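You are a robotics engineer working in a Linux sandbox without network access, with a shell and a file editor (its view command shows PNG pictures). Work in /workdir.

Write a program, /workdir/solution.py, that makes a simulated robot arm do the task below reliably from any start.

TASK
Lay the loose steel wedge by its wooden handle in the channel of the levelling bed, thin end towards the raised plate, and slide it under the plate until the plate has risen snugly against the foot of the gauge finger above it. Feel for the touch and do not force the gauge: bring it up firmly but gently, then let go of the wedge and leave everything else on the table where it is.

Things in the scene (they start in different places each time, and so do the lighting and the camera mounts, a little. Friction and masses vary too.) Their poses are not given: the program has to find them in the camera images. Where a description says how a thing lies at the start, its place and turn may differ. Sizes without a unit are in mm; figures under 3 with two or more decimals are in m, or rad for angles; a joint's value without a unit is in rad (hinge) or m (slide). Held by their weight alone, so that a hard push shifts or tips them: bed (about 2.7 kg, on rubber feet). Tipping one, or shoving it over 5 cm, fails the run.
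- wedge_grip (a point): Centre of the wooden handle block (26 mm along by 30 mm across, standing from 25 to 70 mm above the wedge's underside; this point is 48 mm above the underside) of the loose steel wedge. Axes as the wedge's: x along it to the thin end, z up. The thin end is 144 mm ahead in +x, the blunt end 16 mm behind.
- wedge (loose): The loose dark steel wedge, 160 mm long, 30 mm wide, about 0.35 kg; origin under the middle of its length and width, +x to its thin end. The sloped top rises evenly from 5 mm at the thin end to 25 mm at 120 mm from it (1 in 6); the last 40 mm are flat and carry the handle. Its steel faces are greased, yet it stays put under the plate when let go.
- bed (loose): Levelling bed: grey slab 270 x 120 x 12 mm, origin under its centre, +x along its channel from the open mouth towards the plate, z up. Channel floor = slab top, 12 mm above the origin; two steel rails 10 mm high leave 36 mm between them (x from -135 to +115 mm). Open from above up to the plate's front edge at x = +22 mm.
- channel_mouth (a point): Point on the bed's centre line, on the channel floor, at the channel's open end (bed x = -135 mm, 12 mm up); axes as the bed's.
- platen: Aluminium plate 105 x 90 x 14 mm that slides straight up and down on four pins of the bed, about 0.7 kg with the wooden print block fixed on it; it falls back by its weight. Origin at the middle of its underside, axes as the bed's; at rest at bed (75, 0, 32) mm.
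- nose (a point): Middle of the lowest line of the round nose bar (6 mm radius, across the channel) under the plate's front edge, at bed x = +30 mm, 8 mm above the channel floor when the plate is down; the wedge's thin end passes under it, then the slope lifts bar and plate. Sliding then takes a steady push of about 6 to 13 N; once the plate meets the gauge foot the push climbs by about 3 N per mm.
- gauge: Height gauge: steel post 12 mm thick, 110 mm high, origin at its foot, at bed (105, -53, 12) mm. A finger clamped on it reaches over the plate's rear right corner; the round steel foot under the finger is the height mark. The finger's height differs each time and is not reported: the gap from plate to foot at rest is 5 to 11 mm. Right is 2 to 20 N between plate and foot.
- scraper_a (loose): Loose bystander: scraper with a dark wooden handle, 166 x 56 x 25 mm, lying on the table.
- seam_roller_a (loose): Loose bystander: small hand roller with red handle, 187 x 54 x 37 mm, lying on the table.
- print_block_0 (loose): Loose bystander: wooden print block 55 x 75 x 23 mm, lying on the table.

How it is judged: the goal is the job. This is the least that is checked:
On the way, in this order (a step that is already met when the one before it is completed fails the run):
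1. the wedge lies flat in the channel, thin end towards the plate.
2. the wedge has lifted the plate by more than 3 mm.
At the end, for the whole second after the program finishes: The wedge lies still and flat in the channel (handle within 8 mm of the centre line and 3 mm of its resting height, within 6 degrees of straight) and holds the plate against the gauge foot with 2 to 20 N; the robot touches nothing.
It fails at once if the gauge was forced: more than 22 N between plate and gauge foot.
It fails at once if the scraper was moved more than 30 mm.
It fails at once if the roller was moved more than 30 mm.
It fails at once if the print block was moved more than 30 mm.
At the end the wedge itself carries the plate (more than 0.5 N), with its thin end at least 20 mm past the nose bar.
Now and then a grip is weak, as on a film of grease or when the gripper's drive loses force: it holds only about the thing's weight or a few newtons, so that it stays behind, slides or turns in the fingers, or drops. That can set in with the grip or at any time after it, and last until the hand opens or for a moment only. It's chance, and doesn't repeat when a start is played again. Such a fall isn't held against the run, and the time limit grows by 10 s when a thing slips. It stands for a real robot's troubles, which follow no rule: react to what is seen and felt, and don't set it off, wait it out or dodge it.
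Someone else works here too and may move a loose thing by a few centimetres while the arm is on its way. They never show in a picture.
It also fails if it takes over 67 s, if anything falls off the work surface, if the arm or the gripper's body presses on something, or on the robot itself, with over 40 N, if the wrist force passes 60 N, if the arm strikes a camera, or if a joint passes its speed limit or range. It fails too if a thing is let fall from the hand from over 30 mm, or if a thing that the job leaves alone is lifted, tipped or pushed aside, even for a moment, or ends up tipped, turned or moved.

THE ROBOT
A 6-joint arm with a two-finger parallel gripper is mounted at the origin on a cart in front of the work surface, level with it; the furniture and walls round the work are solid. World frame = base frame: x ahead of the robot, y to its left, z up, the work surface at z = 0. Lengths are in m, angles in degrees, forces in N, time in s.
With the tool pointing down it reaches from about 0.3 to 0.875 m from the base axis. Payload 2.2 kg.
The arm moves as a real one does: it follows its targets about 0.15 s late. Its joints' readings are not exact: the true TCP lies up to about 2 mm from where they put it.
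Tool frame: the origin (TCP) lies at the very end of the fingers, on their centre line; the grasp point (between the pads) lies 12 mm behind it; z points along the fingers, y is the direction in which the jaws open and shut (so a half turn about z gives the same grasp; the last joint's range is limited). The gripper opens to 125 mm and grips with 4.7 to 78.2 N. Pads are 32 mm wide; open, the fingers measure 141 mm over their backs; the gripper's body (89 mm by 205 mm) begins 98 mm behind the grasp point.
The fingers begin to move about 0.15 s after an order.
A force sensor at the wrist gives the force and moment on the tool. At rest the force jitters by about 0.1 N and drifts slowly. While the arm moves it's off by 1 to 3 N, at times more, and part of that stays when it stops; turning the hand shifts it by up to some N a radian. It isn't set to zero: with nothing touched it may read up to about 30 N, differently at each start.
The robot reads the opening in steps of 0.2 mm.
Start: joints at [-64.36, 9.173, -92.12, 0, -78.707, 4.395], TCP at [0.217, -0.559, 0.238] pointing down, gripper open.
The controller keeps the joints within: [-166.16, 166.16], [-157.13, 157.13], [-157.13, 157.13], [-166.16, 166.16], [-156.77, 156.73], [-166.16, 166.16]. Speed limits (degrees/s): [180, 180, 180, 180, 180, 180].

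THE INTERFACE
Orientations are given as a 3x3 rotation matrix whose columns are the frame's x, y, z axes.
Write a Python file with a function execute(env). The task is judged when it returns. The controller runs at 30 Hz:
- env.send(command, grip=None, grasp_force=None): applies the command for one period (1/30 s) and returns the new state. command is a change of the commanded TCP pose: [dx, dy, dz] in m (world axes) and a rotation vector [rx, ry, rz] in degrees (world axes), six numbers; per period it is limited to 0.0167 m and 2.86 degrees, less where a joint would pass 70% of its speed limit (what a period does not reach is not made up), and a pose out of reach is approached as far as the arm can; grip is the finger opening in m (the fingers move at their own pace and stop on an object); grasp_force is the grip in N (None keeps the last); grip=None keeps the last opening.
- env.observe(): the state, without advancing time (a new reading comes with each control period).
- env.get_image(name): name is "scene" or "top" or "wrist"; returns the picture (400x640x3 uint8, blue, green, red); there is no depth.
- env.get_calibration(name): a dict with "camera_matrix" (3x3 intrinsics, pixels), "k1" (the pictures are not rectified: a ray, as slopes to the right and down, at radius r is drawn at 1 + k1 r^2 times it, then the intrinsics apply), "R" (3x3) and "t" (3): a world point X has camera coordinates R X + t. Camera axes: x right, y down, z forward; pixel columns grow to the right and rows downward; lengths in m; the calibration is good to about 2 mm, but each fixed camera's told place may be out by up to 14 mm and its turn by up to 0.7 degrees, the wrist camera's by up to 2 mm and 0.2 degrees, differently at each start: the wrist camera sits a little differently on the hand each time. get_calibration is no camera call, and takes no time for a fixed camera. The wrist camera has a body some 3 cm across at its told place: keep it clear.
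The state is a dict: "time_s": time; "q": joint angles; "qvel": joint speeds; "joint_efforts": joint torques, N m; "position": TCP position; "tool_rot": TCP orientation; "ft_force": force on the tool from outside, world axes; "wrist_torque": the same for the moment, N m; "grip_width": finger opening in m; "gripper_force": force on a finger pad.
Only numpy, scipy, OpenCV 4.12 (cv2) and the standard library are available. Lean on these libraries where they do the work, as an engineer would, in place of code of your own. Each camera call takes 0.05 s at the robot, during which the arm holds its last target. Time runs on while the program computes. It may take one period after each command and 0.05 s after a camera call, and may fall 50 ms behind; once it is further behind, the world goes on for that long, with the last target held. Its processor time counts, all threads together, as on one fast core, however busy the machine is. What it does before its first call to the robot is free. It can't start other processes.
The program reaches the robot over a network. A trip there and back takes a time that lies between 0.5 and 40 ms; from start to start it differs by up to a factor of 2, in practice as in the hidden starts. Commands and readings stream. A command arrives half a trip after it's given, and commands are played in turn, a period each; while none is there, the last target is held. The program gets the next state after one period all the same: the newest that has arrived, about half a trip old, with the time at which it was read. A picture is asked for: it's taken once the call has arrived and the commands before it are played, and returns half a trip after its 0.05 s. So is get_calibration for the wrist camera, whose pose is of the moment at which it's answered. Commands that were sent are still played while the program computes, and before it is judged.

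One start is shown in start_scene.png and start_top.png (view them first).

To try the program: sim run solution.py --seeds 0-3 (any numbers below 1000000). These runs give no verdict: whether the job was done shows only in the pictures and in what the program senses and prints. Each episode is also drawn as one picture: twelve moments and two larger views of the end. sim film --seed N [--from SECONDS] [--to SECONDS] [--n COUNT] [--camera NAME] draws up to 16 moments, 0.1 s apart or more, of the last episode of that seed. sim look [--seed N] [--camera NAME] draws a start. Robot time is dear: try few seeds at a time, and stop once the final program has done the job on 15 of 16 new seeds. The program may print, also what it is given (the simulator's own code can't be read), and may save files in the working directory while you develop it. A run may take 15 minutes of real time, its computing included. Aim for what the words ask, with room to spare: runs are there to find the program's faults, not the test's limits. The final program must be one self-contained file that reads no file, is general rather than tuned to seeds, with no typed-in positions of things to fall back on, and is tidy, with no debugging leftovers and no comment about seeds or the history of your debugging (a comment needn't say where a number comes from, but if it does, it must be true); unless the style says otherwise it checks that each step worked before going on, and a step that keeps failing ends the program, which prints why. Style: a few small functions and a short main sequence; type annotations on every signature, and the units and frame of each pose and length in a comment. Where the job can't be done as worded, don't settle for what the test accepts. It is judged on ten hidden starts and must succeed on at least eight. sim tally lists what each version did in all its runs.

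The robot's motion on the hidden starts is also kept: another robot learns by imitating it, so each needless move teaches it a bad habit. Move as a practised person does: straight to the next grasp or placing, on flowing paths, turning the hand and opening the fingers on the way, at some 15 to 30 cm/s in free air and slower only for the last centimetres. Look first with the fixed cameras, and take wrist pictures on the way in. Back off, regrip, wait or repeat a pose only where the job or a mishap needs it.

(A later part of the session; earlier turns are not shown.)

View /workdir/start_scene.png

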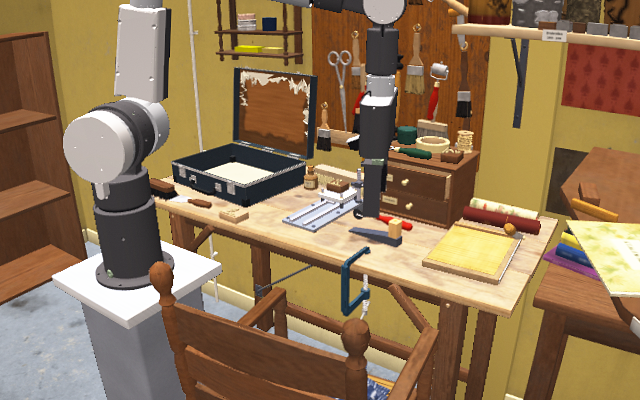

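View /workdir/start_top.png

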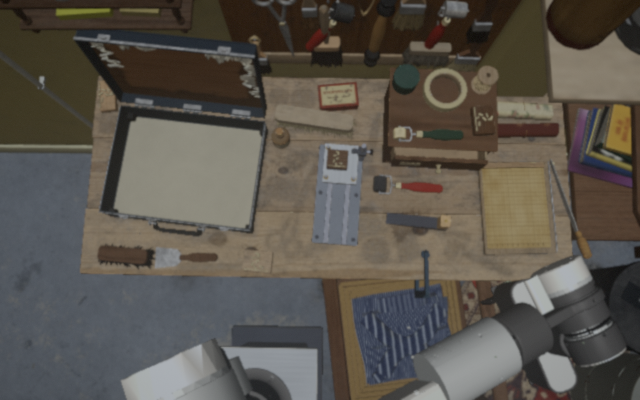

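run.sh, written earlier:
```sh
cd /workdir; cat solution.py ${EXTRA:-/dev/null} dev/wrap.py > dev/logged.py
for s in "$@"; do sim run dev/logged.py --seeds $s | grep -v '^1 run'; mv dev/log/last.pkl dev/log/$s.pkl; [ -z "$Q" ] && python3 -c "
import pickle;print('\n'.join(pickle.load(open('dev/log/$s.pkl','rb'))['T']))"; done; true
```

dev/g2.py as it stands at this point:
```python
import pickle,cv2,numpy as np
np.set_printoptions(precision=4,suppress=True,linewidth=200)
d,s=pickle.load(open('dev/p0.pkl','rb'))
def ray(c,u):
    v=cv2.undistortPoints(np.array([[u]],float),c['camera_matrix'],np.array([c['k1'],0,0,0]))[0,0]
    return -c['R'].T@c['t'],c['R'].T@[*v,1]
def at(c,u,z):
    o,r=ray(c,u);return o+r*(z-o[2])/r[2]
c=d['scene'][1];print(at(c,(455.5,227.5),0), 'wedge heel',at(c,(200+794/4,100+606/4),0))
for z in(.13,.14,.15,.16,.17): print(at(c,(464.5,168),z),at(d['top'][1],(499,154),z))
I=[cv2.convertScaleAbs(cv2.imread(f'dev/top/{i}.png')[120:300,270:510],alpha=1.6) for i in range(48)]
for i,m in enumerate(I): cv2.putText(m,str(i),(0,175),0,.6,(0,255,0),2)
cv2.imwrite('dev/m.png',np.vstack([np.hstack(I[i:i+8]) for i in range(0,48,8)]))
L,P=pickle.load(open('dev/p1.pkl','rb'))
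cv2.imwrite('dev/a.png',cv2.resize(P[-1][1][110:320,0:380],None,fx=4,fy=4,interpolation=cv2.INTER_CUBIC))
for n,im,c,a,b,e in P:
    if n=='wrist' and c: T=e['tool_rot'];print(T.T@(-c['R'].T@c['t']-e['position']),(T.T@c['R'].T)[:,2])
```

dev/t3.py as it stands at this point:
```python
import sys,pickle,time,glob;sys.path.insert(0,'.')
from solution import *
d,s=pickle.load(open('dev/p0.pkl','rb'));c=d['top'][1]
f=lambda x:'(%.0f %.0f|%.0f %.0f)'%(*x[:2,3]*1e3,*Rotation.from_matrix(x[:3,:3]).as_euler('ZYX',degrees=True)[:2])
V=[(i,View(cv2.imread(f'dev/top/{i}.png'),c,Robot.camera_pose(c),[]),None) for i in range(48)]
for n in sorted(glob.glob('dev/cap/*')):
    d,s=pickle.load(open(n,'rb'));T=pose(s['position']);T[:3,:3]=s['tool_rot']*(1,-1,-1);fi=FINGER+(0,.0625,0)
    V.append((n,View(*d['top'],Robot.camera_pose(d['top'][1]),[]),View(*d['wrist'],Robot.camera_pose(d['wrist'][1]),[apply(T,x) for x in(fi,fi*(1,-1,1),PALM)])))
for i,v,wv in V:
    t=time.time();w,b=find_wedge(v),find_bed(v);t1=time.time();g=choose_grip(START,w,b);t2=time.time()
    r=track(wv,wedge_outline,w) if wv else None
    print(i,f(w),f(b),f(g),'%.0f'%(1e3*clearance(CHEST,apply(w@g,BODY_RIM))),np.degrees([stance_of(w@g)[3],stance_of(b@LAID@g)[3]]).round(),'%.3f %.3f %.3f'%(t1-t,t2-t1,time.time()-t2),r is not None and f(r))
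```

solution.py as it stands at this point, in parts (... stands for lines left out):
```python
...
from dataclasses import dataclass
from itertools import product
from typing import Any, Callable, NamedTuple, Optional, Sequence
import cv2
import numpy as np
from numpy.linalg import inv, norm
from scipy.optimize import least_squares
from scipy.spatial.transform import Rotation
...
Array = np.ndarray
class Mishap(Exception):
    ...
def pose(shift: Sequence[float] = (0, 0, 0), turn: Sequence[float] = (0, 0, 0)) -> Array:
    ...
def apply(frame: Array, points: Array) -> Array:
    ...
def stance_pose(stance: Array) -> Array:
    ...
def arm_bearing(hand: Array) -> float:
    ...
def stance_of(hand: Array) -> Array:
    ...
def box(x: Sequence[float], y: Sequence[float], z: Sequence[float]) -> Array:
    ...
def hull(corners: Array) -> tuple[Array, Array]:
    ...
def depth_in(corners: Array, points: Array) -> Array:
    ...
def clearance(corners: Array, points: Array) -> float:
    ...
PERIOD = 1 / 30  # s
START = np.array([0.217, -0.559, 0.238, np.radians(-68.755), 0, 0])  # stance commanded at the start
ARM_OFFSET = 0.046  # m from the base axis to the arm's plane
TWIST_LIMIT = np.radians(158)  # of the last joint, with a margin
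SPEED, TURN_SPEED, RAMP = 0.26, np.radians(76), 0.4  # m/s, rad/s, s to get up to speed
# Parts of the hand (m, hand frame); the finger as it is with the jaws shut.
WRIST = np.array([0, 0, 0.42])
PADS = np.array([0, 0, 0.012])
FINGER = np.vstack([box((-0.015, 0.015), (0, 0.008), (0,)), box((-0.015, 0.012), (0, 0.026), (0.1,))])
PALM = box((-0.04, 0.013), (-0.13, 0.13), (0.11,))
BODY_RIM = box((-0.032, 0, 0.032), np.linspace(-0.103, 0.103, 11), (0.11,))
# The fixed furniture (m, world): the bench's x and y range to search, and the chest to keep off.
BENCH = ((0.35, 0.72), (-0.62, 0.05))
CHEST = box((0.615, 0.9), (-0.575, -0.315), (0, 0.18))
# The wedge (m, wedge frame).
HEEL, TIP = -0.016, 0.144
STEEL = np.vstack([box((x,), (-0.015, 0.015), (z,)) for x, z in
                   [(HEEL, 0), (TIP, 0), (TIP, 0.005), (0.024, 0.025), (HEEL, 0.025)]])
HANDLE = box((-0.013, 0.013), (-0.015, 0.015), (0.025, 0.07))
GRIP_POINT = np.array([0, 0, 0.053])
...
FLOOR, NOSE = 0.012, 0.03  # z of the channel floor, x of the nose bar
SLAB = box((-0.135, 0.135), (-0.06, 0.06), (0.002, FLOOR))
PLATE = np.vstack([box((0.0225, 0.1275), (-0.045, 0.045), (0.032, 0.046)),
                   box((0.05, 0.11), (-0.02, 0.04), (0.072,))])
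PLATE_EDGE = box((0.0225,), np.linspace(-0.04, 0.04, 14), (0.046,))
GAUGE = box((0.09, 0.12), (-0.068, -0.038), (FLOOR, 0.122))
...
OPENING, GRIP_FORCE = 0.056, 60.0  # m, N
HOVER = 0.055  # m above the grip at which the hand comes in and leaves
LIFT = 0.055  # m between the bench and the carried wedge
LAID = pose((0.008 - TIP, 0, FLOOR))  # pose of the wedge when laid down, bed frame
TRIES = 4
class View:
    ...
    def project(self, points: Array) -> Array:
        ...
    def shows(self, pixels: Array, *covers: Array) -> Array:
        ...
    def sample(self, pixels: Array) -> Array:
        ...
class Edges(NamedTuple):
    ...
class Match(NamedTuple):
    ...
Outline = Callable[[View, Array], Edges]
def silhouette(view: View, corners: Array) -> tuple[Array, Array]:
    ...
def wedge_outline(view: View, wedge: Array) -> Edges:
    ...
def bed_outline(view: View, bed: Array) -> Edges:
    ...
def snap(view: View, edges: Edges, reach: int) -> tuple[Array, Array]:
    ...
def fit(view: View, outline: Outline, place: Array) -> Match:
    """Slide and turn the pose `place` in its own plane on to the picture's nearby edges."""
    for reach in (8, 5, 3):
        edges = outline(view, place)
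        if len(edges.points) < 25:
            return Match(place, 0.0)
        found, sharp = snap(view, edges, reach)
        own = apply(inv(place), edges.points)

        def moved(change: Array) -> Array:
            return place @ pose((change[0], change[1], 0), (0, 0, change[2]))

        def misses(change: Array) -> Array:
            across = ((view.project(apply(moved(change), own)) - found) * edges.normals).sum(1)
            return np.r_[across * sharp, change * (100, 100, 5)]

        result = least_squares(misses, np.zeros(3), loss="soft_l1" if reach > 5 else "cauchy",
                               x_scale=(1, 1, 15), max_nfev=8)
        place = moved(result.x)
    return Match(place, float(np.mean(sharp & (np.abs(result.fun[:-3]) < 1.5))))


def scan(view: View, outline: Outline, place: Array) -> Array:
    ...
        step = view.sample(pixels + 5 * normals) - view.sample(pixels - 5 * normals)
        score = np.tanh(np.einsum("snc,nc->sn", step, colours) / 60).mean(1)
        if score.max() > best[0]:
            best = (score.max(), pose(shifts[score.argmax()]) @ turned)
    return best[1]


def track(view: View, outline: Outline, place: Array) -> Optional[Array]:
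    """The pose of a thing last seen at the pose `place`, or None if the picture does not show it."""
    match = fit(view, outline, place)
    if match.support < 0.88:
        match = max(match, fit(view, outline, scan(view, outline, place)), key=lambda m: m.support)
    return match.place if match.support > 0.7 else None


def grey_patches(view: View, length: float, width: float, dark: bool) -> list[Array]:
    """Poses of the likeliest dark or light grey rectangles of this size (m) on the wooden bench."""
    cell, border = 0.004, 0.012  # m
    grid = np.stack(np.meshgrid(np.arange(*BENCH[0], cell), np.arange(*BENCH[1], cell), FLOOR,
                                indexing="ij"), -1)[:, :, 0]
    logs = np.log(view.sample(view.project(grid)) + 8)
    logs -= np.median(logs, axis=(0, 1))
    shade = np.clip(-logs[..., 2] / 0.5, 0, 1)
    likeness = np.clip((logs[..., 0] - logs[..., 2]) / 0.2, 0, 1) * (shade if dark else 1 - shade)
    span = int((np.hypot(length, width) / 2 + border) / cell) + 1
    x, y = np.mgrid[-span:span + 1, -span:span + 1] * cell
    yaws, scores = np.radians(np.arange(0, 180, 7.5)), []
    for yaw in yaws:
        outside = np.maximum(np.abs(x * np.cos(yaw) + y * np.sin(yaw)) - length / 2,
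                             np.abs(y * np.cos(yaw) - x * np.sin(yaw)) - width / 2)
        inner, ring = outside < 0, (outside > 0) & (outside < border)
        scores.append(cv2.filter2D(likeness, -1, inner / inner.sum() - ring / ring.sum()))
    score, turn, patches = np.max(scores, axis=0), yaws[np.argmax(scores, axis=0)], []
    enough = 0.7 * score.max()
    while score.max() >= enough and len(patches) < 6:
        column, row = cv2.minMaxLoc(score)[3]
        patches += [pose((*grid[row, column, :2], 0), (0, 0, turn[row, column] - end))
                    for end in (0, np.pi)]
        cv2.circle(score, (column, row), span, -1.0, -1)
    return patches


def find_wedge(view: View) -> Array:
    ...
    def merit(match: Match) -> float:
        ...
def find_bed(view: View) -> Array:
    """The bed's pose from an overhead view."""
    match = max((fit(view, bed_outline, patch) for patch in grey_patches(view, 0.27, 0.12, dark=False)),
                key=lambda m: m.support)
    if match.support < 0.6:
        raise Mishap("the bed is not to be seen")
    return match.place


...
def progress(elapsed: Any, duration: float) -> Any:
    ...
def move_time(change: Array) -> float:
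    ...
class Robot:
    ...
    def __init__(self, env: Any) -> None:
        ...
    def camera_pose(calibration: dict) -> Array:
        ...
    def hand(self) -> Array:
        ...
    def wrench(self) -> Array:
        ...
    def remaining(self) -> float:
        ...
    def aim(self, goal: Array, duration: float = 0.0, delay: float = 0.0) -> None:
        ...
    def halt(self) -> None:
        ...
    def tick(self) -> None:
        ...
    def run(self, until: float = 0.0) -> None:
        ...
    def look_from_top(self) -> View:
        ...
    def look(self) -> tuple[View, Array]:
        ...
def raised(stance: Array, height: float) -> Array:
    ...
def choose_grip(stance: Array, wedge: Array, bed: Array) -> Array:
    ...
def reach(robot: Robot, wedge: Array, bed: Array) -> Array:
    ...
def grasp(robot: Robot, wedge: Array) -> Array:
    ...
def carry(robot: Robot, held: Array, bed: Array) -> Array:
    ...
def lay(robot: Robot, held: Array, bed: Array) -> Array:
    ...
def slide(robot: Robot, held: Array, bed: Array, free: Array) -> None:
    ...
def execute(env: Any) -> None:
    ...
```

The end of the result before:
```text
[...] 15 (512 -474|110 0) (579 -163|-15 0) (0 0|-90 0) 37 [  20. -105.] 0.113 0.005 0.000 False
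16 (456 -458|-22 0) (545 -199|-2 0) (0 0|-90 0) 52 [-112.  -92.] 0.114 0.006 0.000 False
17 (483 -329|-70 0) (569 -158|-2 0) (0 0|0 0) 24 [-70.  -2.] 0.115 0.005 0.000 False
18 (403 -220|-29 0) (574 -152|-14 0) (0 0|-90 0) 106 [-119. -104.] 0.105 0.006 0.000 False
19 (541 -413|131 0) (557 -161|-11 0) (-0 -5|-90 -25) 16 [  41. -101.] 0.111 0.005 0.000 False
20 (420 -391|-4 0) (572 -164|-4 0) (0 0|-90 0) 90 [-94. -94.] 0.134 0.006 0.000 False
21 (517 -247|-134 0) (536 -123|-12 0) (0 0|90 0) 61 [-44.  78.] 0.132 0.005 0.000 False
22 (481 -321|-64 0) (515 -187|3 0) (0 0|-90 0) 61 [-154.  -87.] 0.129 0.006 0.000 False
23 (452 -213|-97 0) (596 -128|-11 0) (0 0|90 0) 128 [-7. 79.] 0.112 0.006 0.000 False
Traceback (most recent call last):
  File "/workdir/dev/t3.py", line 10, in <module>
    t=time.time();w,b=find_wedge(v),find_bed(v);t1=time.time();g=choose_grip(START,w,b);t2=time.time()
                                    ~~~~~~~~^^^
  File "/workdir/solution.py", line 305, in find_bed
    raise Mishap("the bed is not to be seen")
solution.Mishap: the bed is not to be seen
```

```bash
cd /workdir; sed -i 's/(shade if dark else 1 - shade)/(shade if dark else 1)/' solution.py; OMP_NUM_THREADS=1 python3 dev/t3.py | tail -36
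cat > dev/t4.py <<'E'
import sys,pickle,time,glob;sys.path.insert(0,'.')
from solution import *
def H(R,p): T=np.eye(4);T[:3,:3]=R*(1,-1,-1);T[:3,3]=p;return T
L,P=pickle.load(open('dev/p1.pkl','rb'))
c0=P[1][2];he=inv(H(P[1][5]['tool_rot'],P[1][5]['position']))@Robot.camera_pose(c0)
v=View(P[0][1],P[0][2],Robot.camera_pose(P[0][2]),[]);w,bd=find_wedge(v),find_bed(v)
c=P[0][2]
for i in range(0,48,4):
    v=View(cv2.imread(f'dev/top/{i}.png'),c,Robot.camera_pose(c),[]);print(i,[round(fit(v,bed_outline,p).support,2) for p in grey_patches(v,.27,.12,False)],end='; ')
print()
I=[]
for n,im,c,a,b,e in P:
    if n!='wrist':continue
    A,B=[stance_of(H(x['tool_rot'],x['position'])) for x in(a,b)];T=stance_pose(A+(B-A)*(1-.05/(b['time_s']-a['time_s'])));fi=FINGER+(0,b['grip_width']/2,0)
    v=View(im,c0,T@he,[apply(T,x) for x in(fi,fi*(1,-1,1),PALM)]);im=cv2.resize(im,None,fx=2,fy=2)
    o='%.2f'%b['time_s']
    for sh,p in ((wedge_outline,w),(bed_outline,bd)):
        t=time.time();r=track(v,sh,p);t=time.time()-t
        if r is None:o+=' | none';continue
        o+=' | %.4f %.4f %5.1f  %.2f %.3f'%(*r[:2,3],np.degrees(np.arctan2(r[1,0],r[0,0])),fit(v,sh,r).support,t)
        E=sh(v,r)
        for u,n in zip(v.project(E.points),E.normals): cv2.line(im,tuple(((u+.5)*2).astype(int)),tuple(((u+.5+3*n)*2).astype(int)),(0,0,255))
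    for cv in v.covers: cv2.polylines(im,[cv2.convexHull((v.project(cv)*2).astype(np.int32))],True,(0,255,0))
    print(o);I.append(im[200:700,:900])
cv2.imwrite('dev/a.png',np.vstack([np.hstack([I[7],I[10]]),np.hstack(I[11:13])]))
E
python3 dev/t4.py
```

View /workdir/dev/a.png

```text
0 (449 -497|37 0) (576 -190|167 0) (0 0|-90 0) 65 [-53.  77.] 0.121 0.006 0.000 False
1 (526 -379|-129 0) (595 -109|12 0) (0 3|90 -15) 20 [-39. 102.] 0.112 0.005 0.000 False
2 (534 -290|-160 0) (553 -169|-9 0) (0 0|90 0) 16 [-70.  81.] 0.108 0.006 0.000 False
3 (399 -285|-6 0) (552 -139|3 0) (0 0|-90 0) 110 [-96. -87.] 0.109 0.006 0.000 False
4 (557 -294|-93 0) (560 -146|-9 0) (0 0|90 0) 26 [-3. 81.] 0.109 0.005 0.000 False
5 (390 -362|-21 0) (545 -155|-4 0) (0 0|-90 0) 118 [-111.  -94.] 0.110 0.006 0.000 False
6 (527 -408|-134 0) (564 -129|-5 0) (0 5|90 -25) 25 [-44.  85.] 0.111 0.005 0.000 False
7 (396 -272|8 0) (568 -105|-6 0) (0 0|-90 0) 113 [-82. -96.] 0.107 0.005 0.000 False
8 (461 -302|-17 0) (541 -97|13 0) (0 0|-90 0) 47 [-107.  -77.] 0.107 0.006 0.000 False
9 (524 -352|-103 0) (560 -178|-9 0) (0 0|90 0) 41 [-13.  81.] 0.129 0.005 0.000 False
10 (567 -376|-99 0) (550 -147|4 0) (0 3|90 -15) 30 [-9. 94.] 0.108 0.005 0.000 False
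11 (564 -394|-140 0) (524 -175|-13 0) (0 7|90 -35) 8 [-50.  77.] 0.128 0.005 0.000 False
12 (566 -352|-120 0) (565 -118|-10 0) (0 3|90 -15) 14 [-30.  80.] 0.108 0.005 0.000 False
13 (407 -325|-25 0) (568 -170|-5 0) (0 0|-90 0) 101 [-115.  -95.] 0.108 0.005 0.000 False
14 (474 -368|-78 0) (576 -136|-3 0) (0 0|90 0) 88 [12. 87.] 0.114 0.006 0.000 False
15 (512 -474|110 0) (579 -163|-15 0) (0 0|-90 0) 37 [  20. -105.] 0.110 0.005 0.000 False
16 (456 -458|-22 0) (545 -199|-2 0) (0 0|-90 0) 52 [-112.  -92.] 0.112 0.006 0.000 False
17 (483 -329|-70 0) (569 -158|-2 0) (0 0|0 0) 24 [-70.  -2.] 0.113 0.006 0.000 False
18 (403 -220|-29 0) (574 -152|-14 0) (0 0|-90 0) 106 [-119. -104.] 0.108 0.006 0.000 False
19 (541 -413|131 0) (557 -161|-11 0) (-0 -5|-90 -25) 16 [  41. -101.] 0.115 0.005 0.000 False
20 (420 -391|-4 0) (572 -164|-4 0) (0 0|-90 0) 90 [-94. -94.] 0.137 0.006 0.000 False
21 (517 -247|-134 0) (536 -123|-12 0) (0 0|90 0) 61 [-44.  78.] 0.130 0.005 0.000 False
22 (481 -321|-64 0) (515 -187|3 0) (0 0|-90 0) 61 [-154.  -87.] 0.132 0.006 0.000 False
23 (452 -213|-97 0) (596 -128|-11 0) (0 0|90 0) 128 [-7. 79.] 0.112 0.005 0.000 False
0 [0.83, 0.49]; 4 [0.85, 1.0]; 8 [1.0, 0.83]; 12 [0.85, 1.0]; 16 [0.99, 0.83]; 20 [1.0, 0.85]; 24 [0.47, 0.41]; 28 [1.0, 0.83]; 32 [0.86, 1.0]; 36 [0.84, 1.0]; 40 [0.83, 1.0]; 44 [0.99, 0.83]; 
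0.12 | 0.4438 -0.4927  36.8  0.99 0.011 | none
0.51 | 0.4441 -0.4924  36.7  0.96 0.010 | none
0.90 | 0.4438 -0.4925  36.7  0.97 0.010 | 0.5649 -0.1841 167.7  0.96 0.010
1.29 | 0.4429 -0.4921  36.2  0.95 0.011 | none
1.69 | 0.4438 -0.4921  36.4  0.98 0.010 | none
2.69 | 0.4426 -0.4930  36.7  1.00 0.010 | none
4.02 | 0.4427 -0.4928  36.7  0.99 0.010 | none
4.42 | 0.4426 -0.4914  36.4  0.96 0.011 | none
4.83 | 0.4428 -0.4908  36.3  0.85 0.010 | none
5.22 | 0.4434 -0.4913  36.5  1.00 0.011 | none
5.62 | none | none
6.61 | none | none
8.06 | none | none
Traceback (most recent call last):
  File "/workdir/dev/t3.py", line 10, in <module>
    t=time.time();w,b=find_wedge(v),find_bed(v);t1=time.time();g=choose_grip(START,w,b);t2=time.time()
                                    ~~~~~~~~^^^
  File "/workdir/solution.py", line 305, in find_bed
    raise Mishap("the bed is not to be seen")
solution.Mishap: the bed is not to be seen
```

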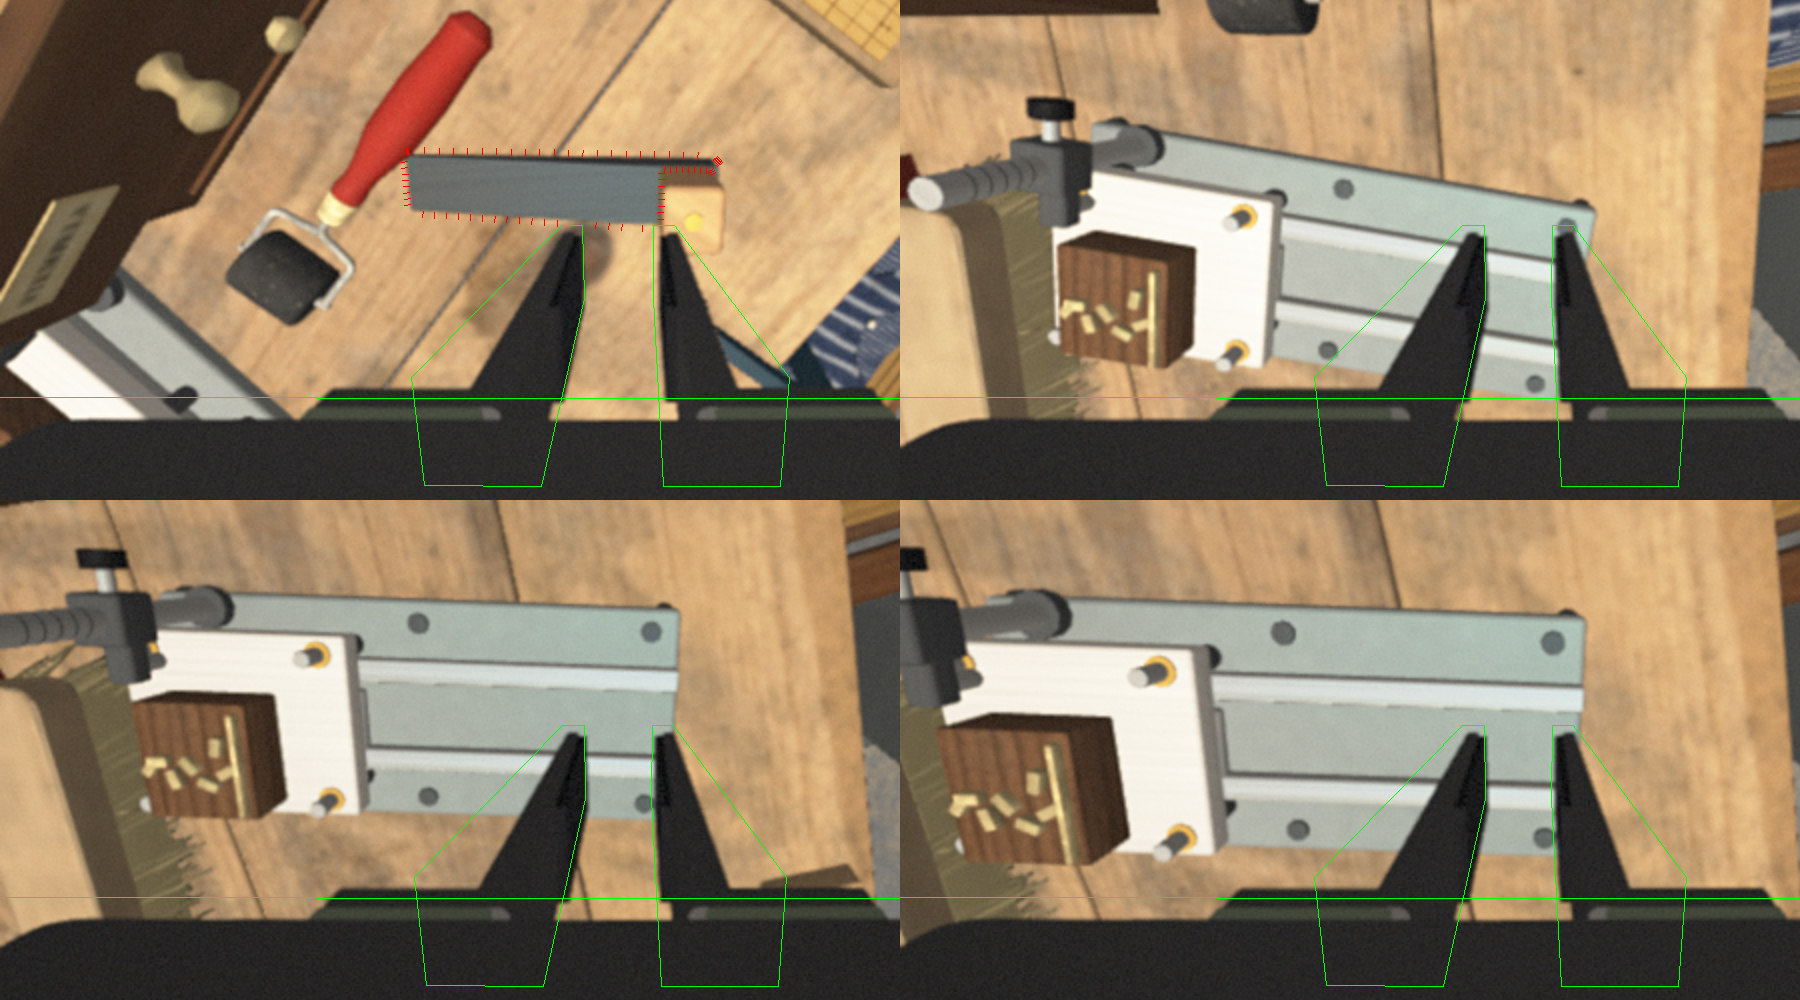

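```bash
cd /workdir; sed -i 's/x_scale=(1, 1, 15), max_nfev=8/x_scale=(0.003, 0.003, 0.03), ftol=1e-3, max_nfev=15/; s/(0, 0.026), (0.1,)/(0, 0.016), (0.1,)/; s/PALM = box((-0.04, 0.013)/PALM = box((-0.04, 0.017)/' solution.py; OMP_NUM_THREADS=1 python3 dev/t3.py | cut -c1-130; python3 dev/t4.py
```

```text
0 (449 -496|37 0) (576 -190|167 0) (0 0|-90 0) 65 [-53.  77.] 0.119 0.006 0.000 False
1 (526 -379|-129 0) (595 -109|12 0) (0 3|90 -15) 20 [-39. 102.] 0.102 0.006 0.000 False
2 (534 -290|-160 0) (553 -169|-9 0) (0 0|90 0) 16 [-70.  81.] 0.102 0.006 0.000 False
3 (399 -285|-6 0) (552 -139|3 0) (0 0|-90 0) 110 [-96. -87.] 0.103 0.006 0.000 False
4 (557 -294|-93 0) (560 -146|-9 0) (0 0|90 0) 26 [-3. 81.] 0.100 0.005 0.000 False
5 (390 -363|-21 0) (545 -155|-4 0) (0 0|-90 0) 118 [-111.  -94.] 0.099 0.006 0.000 False
6 (527 -408|-134 0) (564 -129|-5 0) (0 5|90 -25) 25 [-44.  85.] 0.101 0.006 0.000 False
7 (396 -272|9 0) (568 -105|-6 0) (0 0|-90 0) 113 [-81. -96.] 0.102 0.006 0.000 False
8 (461 -302|-17 0) (541 -97|13 0) (0 0|-90 0) 46 [-107.  -77.] 0.105 0.005 0.000 False
9 (523 -352|-103 0) (560 -178|-9 0) (0 0|90 0) 42 [-13.  81.] 0.117 0.005 0.000 False
10 (567 -376|-99 0) (550 -147|4 0) (0 3|90 -15) 30 [-9. 94.] 0.102 0.005 0.000 False
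11 (564 -394|-140 0) (524 -175|-13 0) (0 7|90 -35) 8 [-50.  77.] 0.120 0.005 0.000 False
12 (566 -352|-120 0) (565 -118|-10 0) (0 3|90 -15) 14 [-30.  80.] 0.101 0.005 0.000 False
13 (407 -325|-25 0) (568 -170|-5 0) (0 0|-90 0) 101 [-115.  -95.] 0.102 0.006 0.000 False
14 (474 -368|-78 0) (576 -136|-3 0) (0 0|90 0) 88 [12. 87.] 0.109 0.006 0.000 False
15 (512 -474|110 0) (579 -163|-15 0) (0 0|-90 0) 37 [  20. -105.] 0.107 0.006 0.000 False
16 (455 -458|-22 0) (545 -199|-2 0) (0 0|-90 0) 52 [-112.  -92.] 0.102 0.006 0.000 False
17 (483 -329|-70 0) (569 -158|-2 0) (0 0|0 0) 24 [-70.  -2.] 0.105 0.006 0.000 False
18 (403 -220|-29 0) (574 -152|-14 0) (0 0|-90 0) 106 [-119. -104.] 0.101 0.006 0.000 False
19 (540 -414|131 0) (557 -161|-10 0) (-0 -5|-90 -25) 16 [  41. -100.] 0.105 0.006 0.000 False
20 (420 -393|-3 0) (572 -164|-4 0) (0 0|-90 0) 91 [-93. -94.] 0.123 0.006 0.000 False
21 (517 -247|-134 0) (536 -123|-12 0) (0 0|90 0) 61 [-44.  78.] 0.120 0.005 0.000 False
22 (481 -321|-64 0) (515 -187|3 0) (0 0|-90 0) 61 [-154.  -87.] 0.122 0.006 0.000 False
23 (452 -213|-97 0) (596 -128|-11 0) (0 0|90 0) 128 [-7. 79.] 0.103 0.006 0.000 False
0 [0.83, 0.49]; 4 [0.85, 1.0]; 8 [1.0, 0.83]; 12 [0.85, 1.0]; 16 [0.99, 0.83]; 20 [1.0, 0.85]; 24 [0.47, 0.41]; 28 [1.0, 0.83]; 32 [0.86, 1.0]; 36 [0.84, 1.0]; 40 [0.83, 1.0]; 44 [0.99, 0.83]; 
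0.12 | 0.4438 -0.4926  36.8  1.00 0.008 | none
0.51 | 0.4439 -0.4926  36.7  0.93 0.009 | none
0.90 | 0.4438 -0.4925  36.7  0.97 0.009 | none
1.29 | 0.4429 -0.4920  36.2  0.94 0.009 | none
1.69 | 0.4438 -0.4921  36.4  1.00 0.009 | none
2.69 | 0.4426 -0.4930  36.6  1.00 0.010 | none
4.02 | 0.4427 -0.4928  36.7  0.97 0.011 | none
4.42 | 0.4426 -0.4914  36.4  0.93 0.010 | none
4.83 | 0.4428 -0.4908  36.4  0.85 0.010 | none
5.22 | 0.4435 -0.4912  36.5  1.00 0.010 | none
5.62 | none | none
6.61 | none | none
8.06 | none | none
Traceback (most recent call last):
  File "/workdir/dev/t3.py", line 10, in <module>
    t=time.time();w,b=find_wedge(v),find_bed(v);t1=time.time();g=choose_grip(START,w,b);t2=time.time()
                                    ~~~~~~~~^^^
  File "/workdir/solution.py", line 305, in find_bed
    raise Mishap("the bed is not to be seen")
solution.Mishap: the bed is not to be seen
```

```bash
cd /workdir; cat > dev/t5.py <<'E'
import sys,pickle;sys.path.insert(0,'.')
from solution import *
np.set_printoptions(precision=3,suppress=True,linewidth=200)
d,s=pickle.load(open('dev/p0.pkl','rb'));c=d['top'][1]
for i in (0,24):
  v=View(cv2.imread(f'dev/top/{i}.png'),c,Robot.camera_pose(c),[])
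  for p in grey_patches(v,.27,.12,False):
    m=fit(v,bed_outline,p);print(i,p[:2,3],p[:2,0],m.place[:2,3],m.place[:2,0],m.support)
  print(v.image[200,315],v.image[215,330],v.image[200,285],v.image[260,340],v.image[230,290])
E
python3 dev/t5.py
```

```text
0 [ 0.546 -0.184] [-0.966  0.259] [ 0.576 -0.19 ] [-0.975  0.222] 0.8333333333333334
0 [ 0.546 -0.184] [ 0.966 -0.259] [ 0.55  -0.184] [ 0.975 -0.221] 0.4883720930232558
[120 127 120] [119 126 119] [ 81 103 120] [ 93 125 149] [ 81 109 129]
24 [ 0.526 -0.204] [1. 0.] [ 0.526 -0.204] [ 1.    -0.002] 0.47126436781609193
24 [ 0.526 -0.204] [-1. -0.] [ 0.523 -0.204] [-1.     0.002] 0.4117647058823529
[108 106 102] [139 133 126] [ 92 106 116] [103 121 133] [ 96 112 122]
```

```bash
cd /workdir; python3 - <<'E'
s=open('solution.py').read()
a=s.index('def track(');b=s.index('def grey_patches')
s=s[:a]+'''def locate(view: View, outline: Outline, place: Array) -> Match:
    """The best match within some centimetres of the pose `place`."""
    match = fit(view, outline, place)
    if match.support > 0.88:
        return match
    return max(match, fit(view, outline, scan(view, outline, place)), key=lambda m: m.support)


def track(view: View, outline: Outline, place: Array) -> Optional[Array]:
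    """The pose of a thing last seen at the pose `place`, or None if the picture does not show it."""
    match = locate(view, outline, place)
    return match.place if match.support > 0.7 else None


'''+s[b:]
s=s.replace('''    match = max((fit(view, bed_outline, patch) for patch in grey_patches(view, 0.27, 0.12, dark=False)),
                key=lambda m: m.support)''','''    patches = grey_patches(view, 0.27, 0.12, dark=False)
    match = max((locate(view, bed_outline, patch) for patch in patches), key=lambda m: m.support)''')
s=s.replace("cv2.filter2D(likeness, -1, inner / inner.sum() - ring / ring.sum()))","cv2.filter2D(likeness, -1, inner / inner.sum() - ring / ring.sum(),\n                                   borderType=cv2.BORDER_CONSTANT))").replace("((0.35, 0.72)","((0.35, 0.76)")
open('solution.py','w').write(s)
E
OMP_NUM_THREADS=1 python3 dev/t3.py | cut -c1-130; python3 dev/t4.py
```

```text
0 (449 -496|37 0) (575 -189|-13 0) (0 0|-90 0) 65 [ -53. -103.] 0.149 0.005 0.000 False
1 (526 -379|-129 0) (595 -109|12 0) (0 3|90 -15) 20 [-39. 102.] 0.121 0.005 0.000 False
2 (534 -290|-160 0) (553 -169|-9 0) (0 0|90 0) 16 [-70.  81.] 0.124 0.006 0.000 False
3 (399 -285|-6 0) (552 -139|3 0) (0 0|-90 0) 110 [-96. -87.] 0.142 0.007 0.000 False
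4 (557 -294|-93 0) (560 -146|-9 0) (0 0|90 0) 26 [-3. 81.] 0.152 0.005 0.000 False
5 (390 -363|-21 0) (545 -155|-4 0) (0 0|-90 0) 118 [-111.  -94.] 0.143 0.006 0.000 False
6 (527 -408|-134 0) (564 -129|-5 0) (0 5|90 -25) 25 [-44.  85.] 0.121 0.005 0.000 False
7 (396 -272|9 0) (568 -105|-6 0) (0 0|-90 0) 113 [-81. -96.] 0.121 0.006 0.000 False
8 (461 -302|-17 0) (541 -97|13 0) (0 0|-90 0) 46 [-107.  -77.] 0.124 0.006 0.000 False
9 (523 -352|-103 0) (560 -178|-9 0) (0 0|90 0) 42 [-13.  81.] 0.136 0.005 0.000 False
10 (567 -376|-99 0) (550 -147|4 0) (0 3|90 -15) 30 [-9. 94.] 0.145 0.005 0.000 False
11 (564 -394|-140 0) (524 -175|-13 0) (0 7|90 -35) 8 [-50.  77.] 0.144 0.005 0.000 False
12 (566 -352|-120 0) (565 -118|-10 0) (0 3|90 -15) 14 [-30.  80.] 0.140 0.005 0.000 False
13 (407 -325|-25 0) (568 -170|-5 0) (0 0|-90 0) 101 [-115.  -95.] 0.122 0.006 0.000 False
14 (474 -368|-78 0) (576 -136|-3 0) (0 0|90 0) 88 [12. 87.] 0.144 0.006 0.000 False
15 (512 -474|110 0) (579 -163|-15 0) (0 0|-90 0) 37 [  20. -105.] 0.145 0.006 0.000 False
16 (455 -458|-22 0) (545 -199|-2 0) (0 0|-90 0) 52 [-112.  -92.] 0.145 0.006 0.000 False
17 (483 -329|-70 0) (569 -158|-2 0) (0 0|0 0) 24 [-70.  -2.] 0.129 0.006 0.000 False
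18 (403 -220|-29 0) (574 -152|-14 0) (0 0|-90 0) 106 [-119. -104.] 0.138 0.006 0.000 False
19 (540 -414|131 0) (557 -161|-10 0) (-0 -5|-90 -25) 16 [  41. -100.] 0.146 0.005 0.000 False
20 (420 -393|-3 0) (572 -164|-4 0) (0 0|-90 0) 91 [-93. -94.] 0.145 0.006 0.000 False
21 (517 -247|-134 0) (536 -123|-12 0) (0 0|90 0) 61 [-44.  78.] 0.142 0.005 0.000 False
22 (481 -321|-64 0) (515 -187|3 0) (0 0|-90 0) 61 [-154.  -87.] 0.143 0.006 0.000 False
23 (452 -213|-97 0) (596 -128|-11 0) (0 0|90 0) 128 [-7. 79.] 0.144 0.005 0.000 False
24 (535 -481|133 0) (554 -204|0 0) (-0 -5|-90 -25) 19 [ 43. -90.] 0.120 0.005 0.000 False
25 (449 -444|77 0) (585 -118|-12 0) (0 0|-90 0) 112 [ -13. -102.] 0.119 0.005 0.000 False
26 (487 -257|4 0) (554 -145|5 0) (0 0|-90 0) 34 [-86. -85.] 0.145 0.006 0.000 False
27 (528 -381|-142 0) (583 -131|-6 0) (0 5|90 -25) 14 [-52.  84.] 0.138 0.006 0.000 False
28 (531 -315|154 0) (553 -121|7 0) (-0 -7|90 35) 5 [-116.   97.] 0.123 0.005 0.000 False
29 (453 -303|-68 0) (543 -175|-7 0) (0 0|0 0) 55 [-68.  -7.] 0.144 0.006 0.000 False
30 (472 -336|-88 0) (565 -155|1 0) (0 0|90 0) 107 [ 2. 91.] 0.140 0.006 0.000 False
31 (578 -290|-142 0) (604 -178|4 0) (0 0|90 0) 13 [-52.  94.] 0.121 0.006 0.000 False
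32 (570 -311|-174 0) (552 -161|-4 0) (0 5|90 -25) 21 [-84.  86.] 0.140 0.006 0.000 False
33 (484 -376|101 0) (532 -151|-12 0) (0 0|-90 0) 80 [  11. -102.] 0.140 0.006 0.000 False
34 (468 -328|16 0) (553 -140|5 0) (0 0|-90 0) 39 [-74. -85.] 0.125 0.006 0.000 False
35 (376 -257|-58 0) (562 -159|-7 0) (0 0|-90 0) 158 [-148.  -97.] 0.146 0.006 0.000 False
36 (384 -402|17 0) (523 -195|-5 0) (0 0|-90 0) 123 [-73. -95.] 0.142 0.006 0.001 False
37 (381 -358|-22 0) (494 -225|4 0) (0 0|-90 0) 126 [-112.  -86.] 0.143 0.006 0.000 False
38 (489 -308|-92 0) (513 -165|-1 0) (0 0|90 0) 92 [-2. 89.] 0.122 0.006 0.000 False
39 (525 -442|117 0) (557 -165|-4 0) (0 0|-90 0) 14 [ 27. -94.] 0.127 0.005 0.000 False
40 (450 -472|114 0) (580 -163|-20 0) (0 0|-90 0) 94 [  24. -110.] 0.127 0.005 0.000 False
41 (432 -375|-52 0) (487 -227|-1 0) (0 0|-90 0) 94 [-142.  -91.] 0.125 0.006 0.000 False
42 (490 -402|125 0) (574 -157|1 0) (0 0|-90 0) 40 [ 35. -89.] 0.142 0.005 0.000 False
43 (433 -498|-1 0) (549 -213|9 0) (0 0|-90 0) 78 [-91. -81.] 0.122 0.006 0.000 False
44 (386 -351|-7 0) (515 -205|12 0) (0 0|-90 0) 123 [-97. -78.] 0.143 0.006 0.000 False
45 (530 -439|118 0) (539 -103|9 0) (-0 -3|-90 -15) 32 [ 28. -81.] 0.141 0.006 0.000 False
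46 (398 -397|22 0) (561 -210|5 0) (0 0|-90 0) 109 [-68. -85.] 0.124 0.006 0.000 False
47 (533 -414|-129 0) (558 -188|13 0) (0 5|90 -25) 27 [-39. 103.] 0.126 0.006 0.000 False
dev/cap/0.pkl (449 -496|37 0) (575 -189|-13 0) (0 0|-90 0) 65 [ -53. -103.] 0.142 0.005 0.010 (444 -493|37 0)
dev/cap/10.pkl (540 -409|-100 0) (527 -177|2 0) (0 0|90 0) 26 [-10.  92.] 0.142 0.005 0.010 (543 -413|-99 0)
dev/cap/11.pkl (556 -402|-139 0) (511 -185|-12 0) (-7 0|0 35) 13 [-139.  -12.] 0.140 0.005 0.010 (569 -401|-138 0)
dev/cap/12.pkl (556 -366|-118 0) (549 -128|-8 0) (0 3|90 -15) 19 [-28.  82.] 0.139 0.005 0.010 (560 -376|-118 0)
dev/cap/20.pkl (396 -435|-4 0) (550 -206|-5 0) (0 0|-90 0) 114 [-94. -95.] 0.160 0.006 0.011 (398 -414|-6 0)
dev/cap/27.pkl (514 -420|-140 0) (561 -162|-4 0) (0 3|90 -15) 19 [-50.  86.] 0.143 0.005 0.010 (501 -416|-139 0)
dev/cap/28.pkl (502 -329|150 0) (536 -138|3 0) (-0 -3|90 15) 22 [-120.   93.] 0.145 0.005 0.011 (496 -344|149 0)
dev/cap/32.pkl (558 -312|-174 0) (541 -161|-4 0) (0 5|90 -25) 19 [-84.  86.] 0.147 0.006 0.031 (557 -334|-172 0)
dev/cap/36.pkl (389 -417|20 0) (517 -202|-2 0) (0 0|-90 0) 119 [-70. -92.] 0.140 0.005 0.009 (390 -411|19 0)
dev/cap/4.pkl (546 -309|-95 0) (555 -163|-11 0) (0 0|90 0) 35 [-5. 79.] 0.141 0.005 0.010 (557 -316|-94 0)
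dev/cap/45.pkl (538 -472|117 0) (552 -133|8 0) (-0 -3|-90 -15) 26 [ 27. -82.] 0.139 0.006 0.028 (518 -450|117 0)
0 [0.83, 1.0]; 4 [0.85, 1.0]; 8 [1.0, 0.83]; 12 [0.85, 1.0]; 16 [0.99, 0.83]; 20 [1.0, 0.85]; 24 [1.0, 0.83]; 28 [1.0, 0.83]; 32 [0.86, 1.0]; 36 [0.84, 1.0]; 40 [0.83, 1.0]; 44 [0.99, 0.83]; 
0.12 | 0.4438 -0.4926  36.8  1.00 0.008 | none
0.51 | 0.4439 -0.4926  36.7  0.93 0.009 | none
0.90 | 0.4438 -0.4925  36.7  0.97 0.009 | none
1.29 | 0.4429 -0.4920  36.2  0.94 0.010 | none
1.69 | 0.4438 -0.4921  36.4  1.00 0.010 | none
2.69 | 0.4426 -0.4930  36.6  1.00 0.010 | none
4.02 | 0.4427 -0.4928  36.7  0.97 0.013 | none
4.42 | 0.4426 -0.4914  36.4  0.93 0.011 | none
4.83 | 0.4428 -0.4908  36.4  0.85 0.010 | none
5.22 | 0.4435 -0.4912  36.5  1.00 0.010 | 0.5675 -0.1827 -12.2  0.96 0.010
5.62 | none | 0.5680 -0.1852 -12.1  0.98 0.009
6.61 | none | 0.5685 -0.1858 -12.1  0.98 0.010
8.06 | none | 0.5684 -0.1856 -12.1  0.97 0.009
```

```bash
cd /workdir; cat > dev/plot.py <<'E'
import sys,pickle;sys.path.insert(0,'.')
from solution import *
def panel(t,Y,name,W,H,marks):
    im=np.full((H,W,3),255,np.uint8);Y=np.array(Y).reshape(len(t),-1);lo,hi=Y.min(),Y.max();hi+=1e-6
    X=lambda x:45+(x-t[0])/(t[-1]-t[0])*(W-50);Z=lambda y:H-14-(y-lo)/(hi-lo)*(H-24)
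    st=min([s*10.**k for k in range(-4,4) for s in(1,2,5)],key=lambda s:abs(np.log(s*7/(hi-lo))))
    for y in np.arange(np.ceil(lo/st)*st,hi,st): cv2.line(im,(45,int(Z(y))),(W,int(Z(y))),(220,)*3);cv2.putText(im,'%.3g'%round(y,5),(0,int(Z(y))+4),0,.4,(0,0,0))
    for x in range(int(t[0])+1,int(t[-1])+1): cv2.line(im,(int(X(x)),0),(int(X(x)),H),(220,)*3);cv2.putText(im,str(x),(int(X(x)),H-2),0,.4,(0,0,0))
    for x in marks: cv2.line(im,(int(X(x)),0),(int(X(x)),H),(200,0,200))
    for y,c in zip(Y.T,[(0,0,255),(0,150,0),(255,0,0)]): cv2.polylines(im,[np.c_[X(t),Z(y)].astype(np.int32)],False,c,1,cv2.LINE_AA)
    cv2.putText(im,name,(60,14),0,.5,(0,0,0));return im
cols=[]
for arg in sys.argv[1:]:
    seed,*r=arg.split(':');L=pickle.load(open(f'dev/log/{seed}.pkl','rb'))
    if r==['s']: r=[[c[1] for c in L['C'] if c[0]=='lay'][0],99]
    S=[s[2] for s in L['S'] if not r or float(r[0])<s[2]['time_s']<float(r[1])];g=lambda k:np.array([s[k] for s in S]);t=g('time_s')
    bed=[c[4] for c in L['C'] if c[0]=='find_bed' or c[0]=='track' and c[3][1]=='bed_outline' and c[4] is not None][-1];R=bed[:3,:3]
    m=[c[2] for c in L['C'] if c[0] in('reach','grasp','carry','lay','slide')];W=1900//len(sys.argv[1:])
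    P=apply(inv(bed),g('position'))*1e3;F=g('ft_force')@R;M=g('wrist_torque')@R;k=min(22,len(t)-1)
    E=Rotation.from_matrix(R.T@g('tool_rot')@(R.T@S[k]['tool_rot']).T).as_rotvec(degrees=True)
    cols.append(np.vstack([panel(t,F-np.median(F[:k],0),arg+' F',W,400,m),panel(t,M-np.median(M[:k],0),'M',W,260,m),panel(t,P[:,0],'x',W,130,m),panel(t,np.clip(P[:,1:]-np.median(P[-len(P)//2:,1:],0),-5,5),'y z %s'%np.median(P[-len(P)//2:,1:],0).round(1),W,150,m),panel(t,np.clip(E,-2,2),'rot',W,130,m),panel(t,np.clip(g('grip_width')*1e3,22,34),'w',W,100,m),panel(t,g('gripper_force'),'gf',W,80,m)]))
cv2.imwrite('dev/a.png',np.hstack(cols))
E
bash dev/run.sh 0; python3 dev/plot.py 0
```

View /workdir/dev/a.png

```text
seed 0: ran (15.33 s, 0.1 s of it while the program computed)
  peaks (forces smoothed over 0.04 s; joint_speed as a share of its limit): {'wrist_N': 16.06, 'joint_speed': 0.36}
seed 0 drawn, picture: /workdir/pics/film_13_0.png
0.12 find_wedge (448.7 -496.4 0.0 | 36.7 0.0 0.0)  81ms
0.17 find_bed (574.7 -189.6 0.0 | -12.7 0.0 0.0)  84ms
0.17 choose_grip (0.0 0.0 41.0 | -90.0 0.0 0.0)  
0.93 track (444.2 -492.9 0.0 | 36.9 0.0 0.0) [0.99] 12ms
1.58 track (442.6 -492.4 0.0 | 36.4 0.0 0.0) [0.95] 12ms
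2.25 reach (442.6 -492.4 0.0 | 36.4 0.0 0.0)  
2.71 track (442.7 -492.4 0.0 | 36.4 0.0 0.0) [0.97] 10ms
2.71 grasp (-1.2 -0.2 -42.5 | 90.0 -0.0 0.1)  
4.10 fit (443.5 -323.9 57.6 | 11.6 -0.1 0.0) 0.935  10ms
4.10 track None [0.0, 0.0] 15ms
4.67 fit (443.7 -193.3 58.7 | -7.6 -0.2 0.1) 0.968  9ms
4.67 track (568.6 -184.4 0.0 | -12.1 0.0 0.0) [1.0] 13ms
4.67 carry (568.6 -184.4 0.0 | -12.1 0.0 0.0)  
6.23 lay [  7.29    5.614 -16.548   0.33    0.029   0.085]  
12.70 slide None
```

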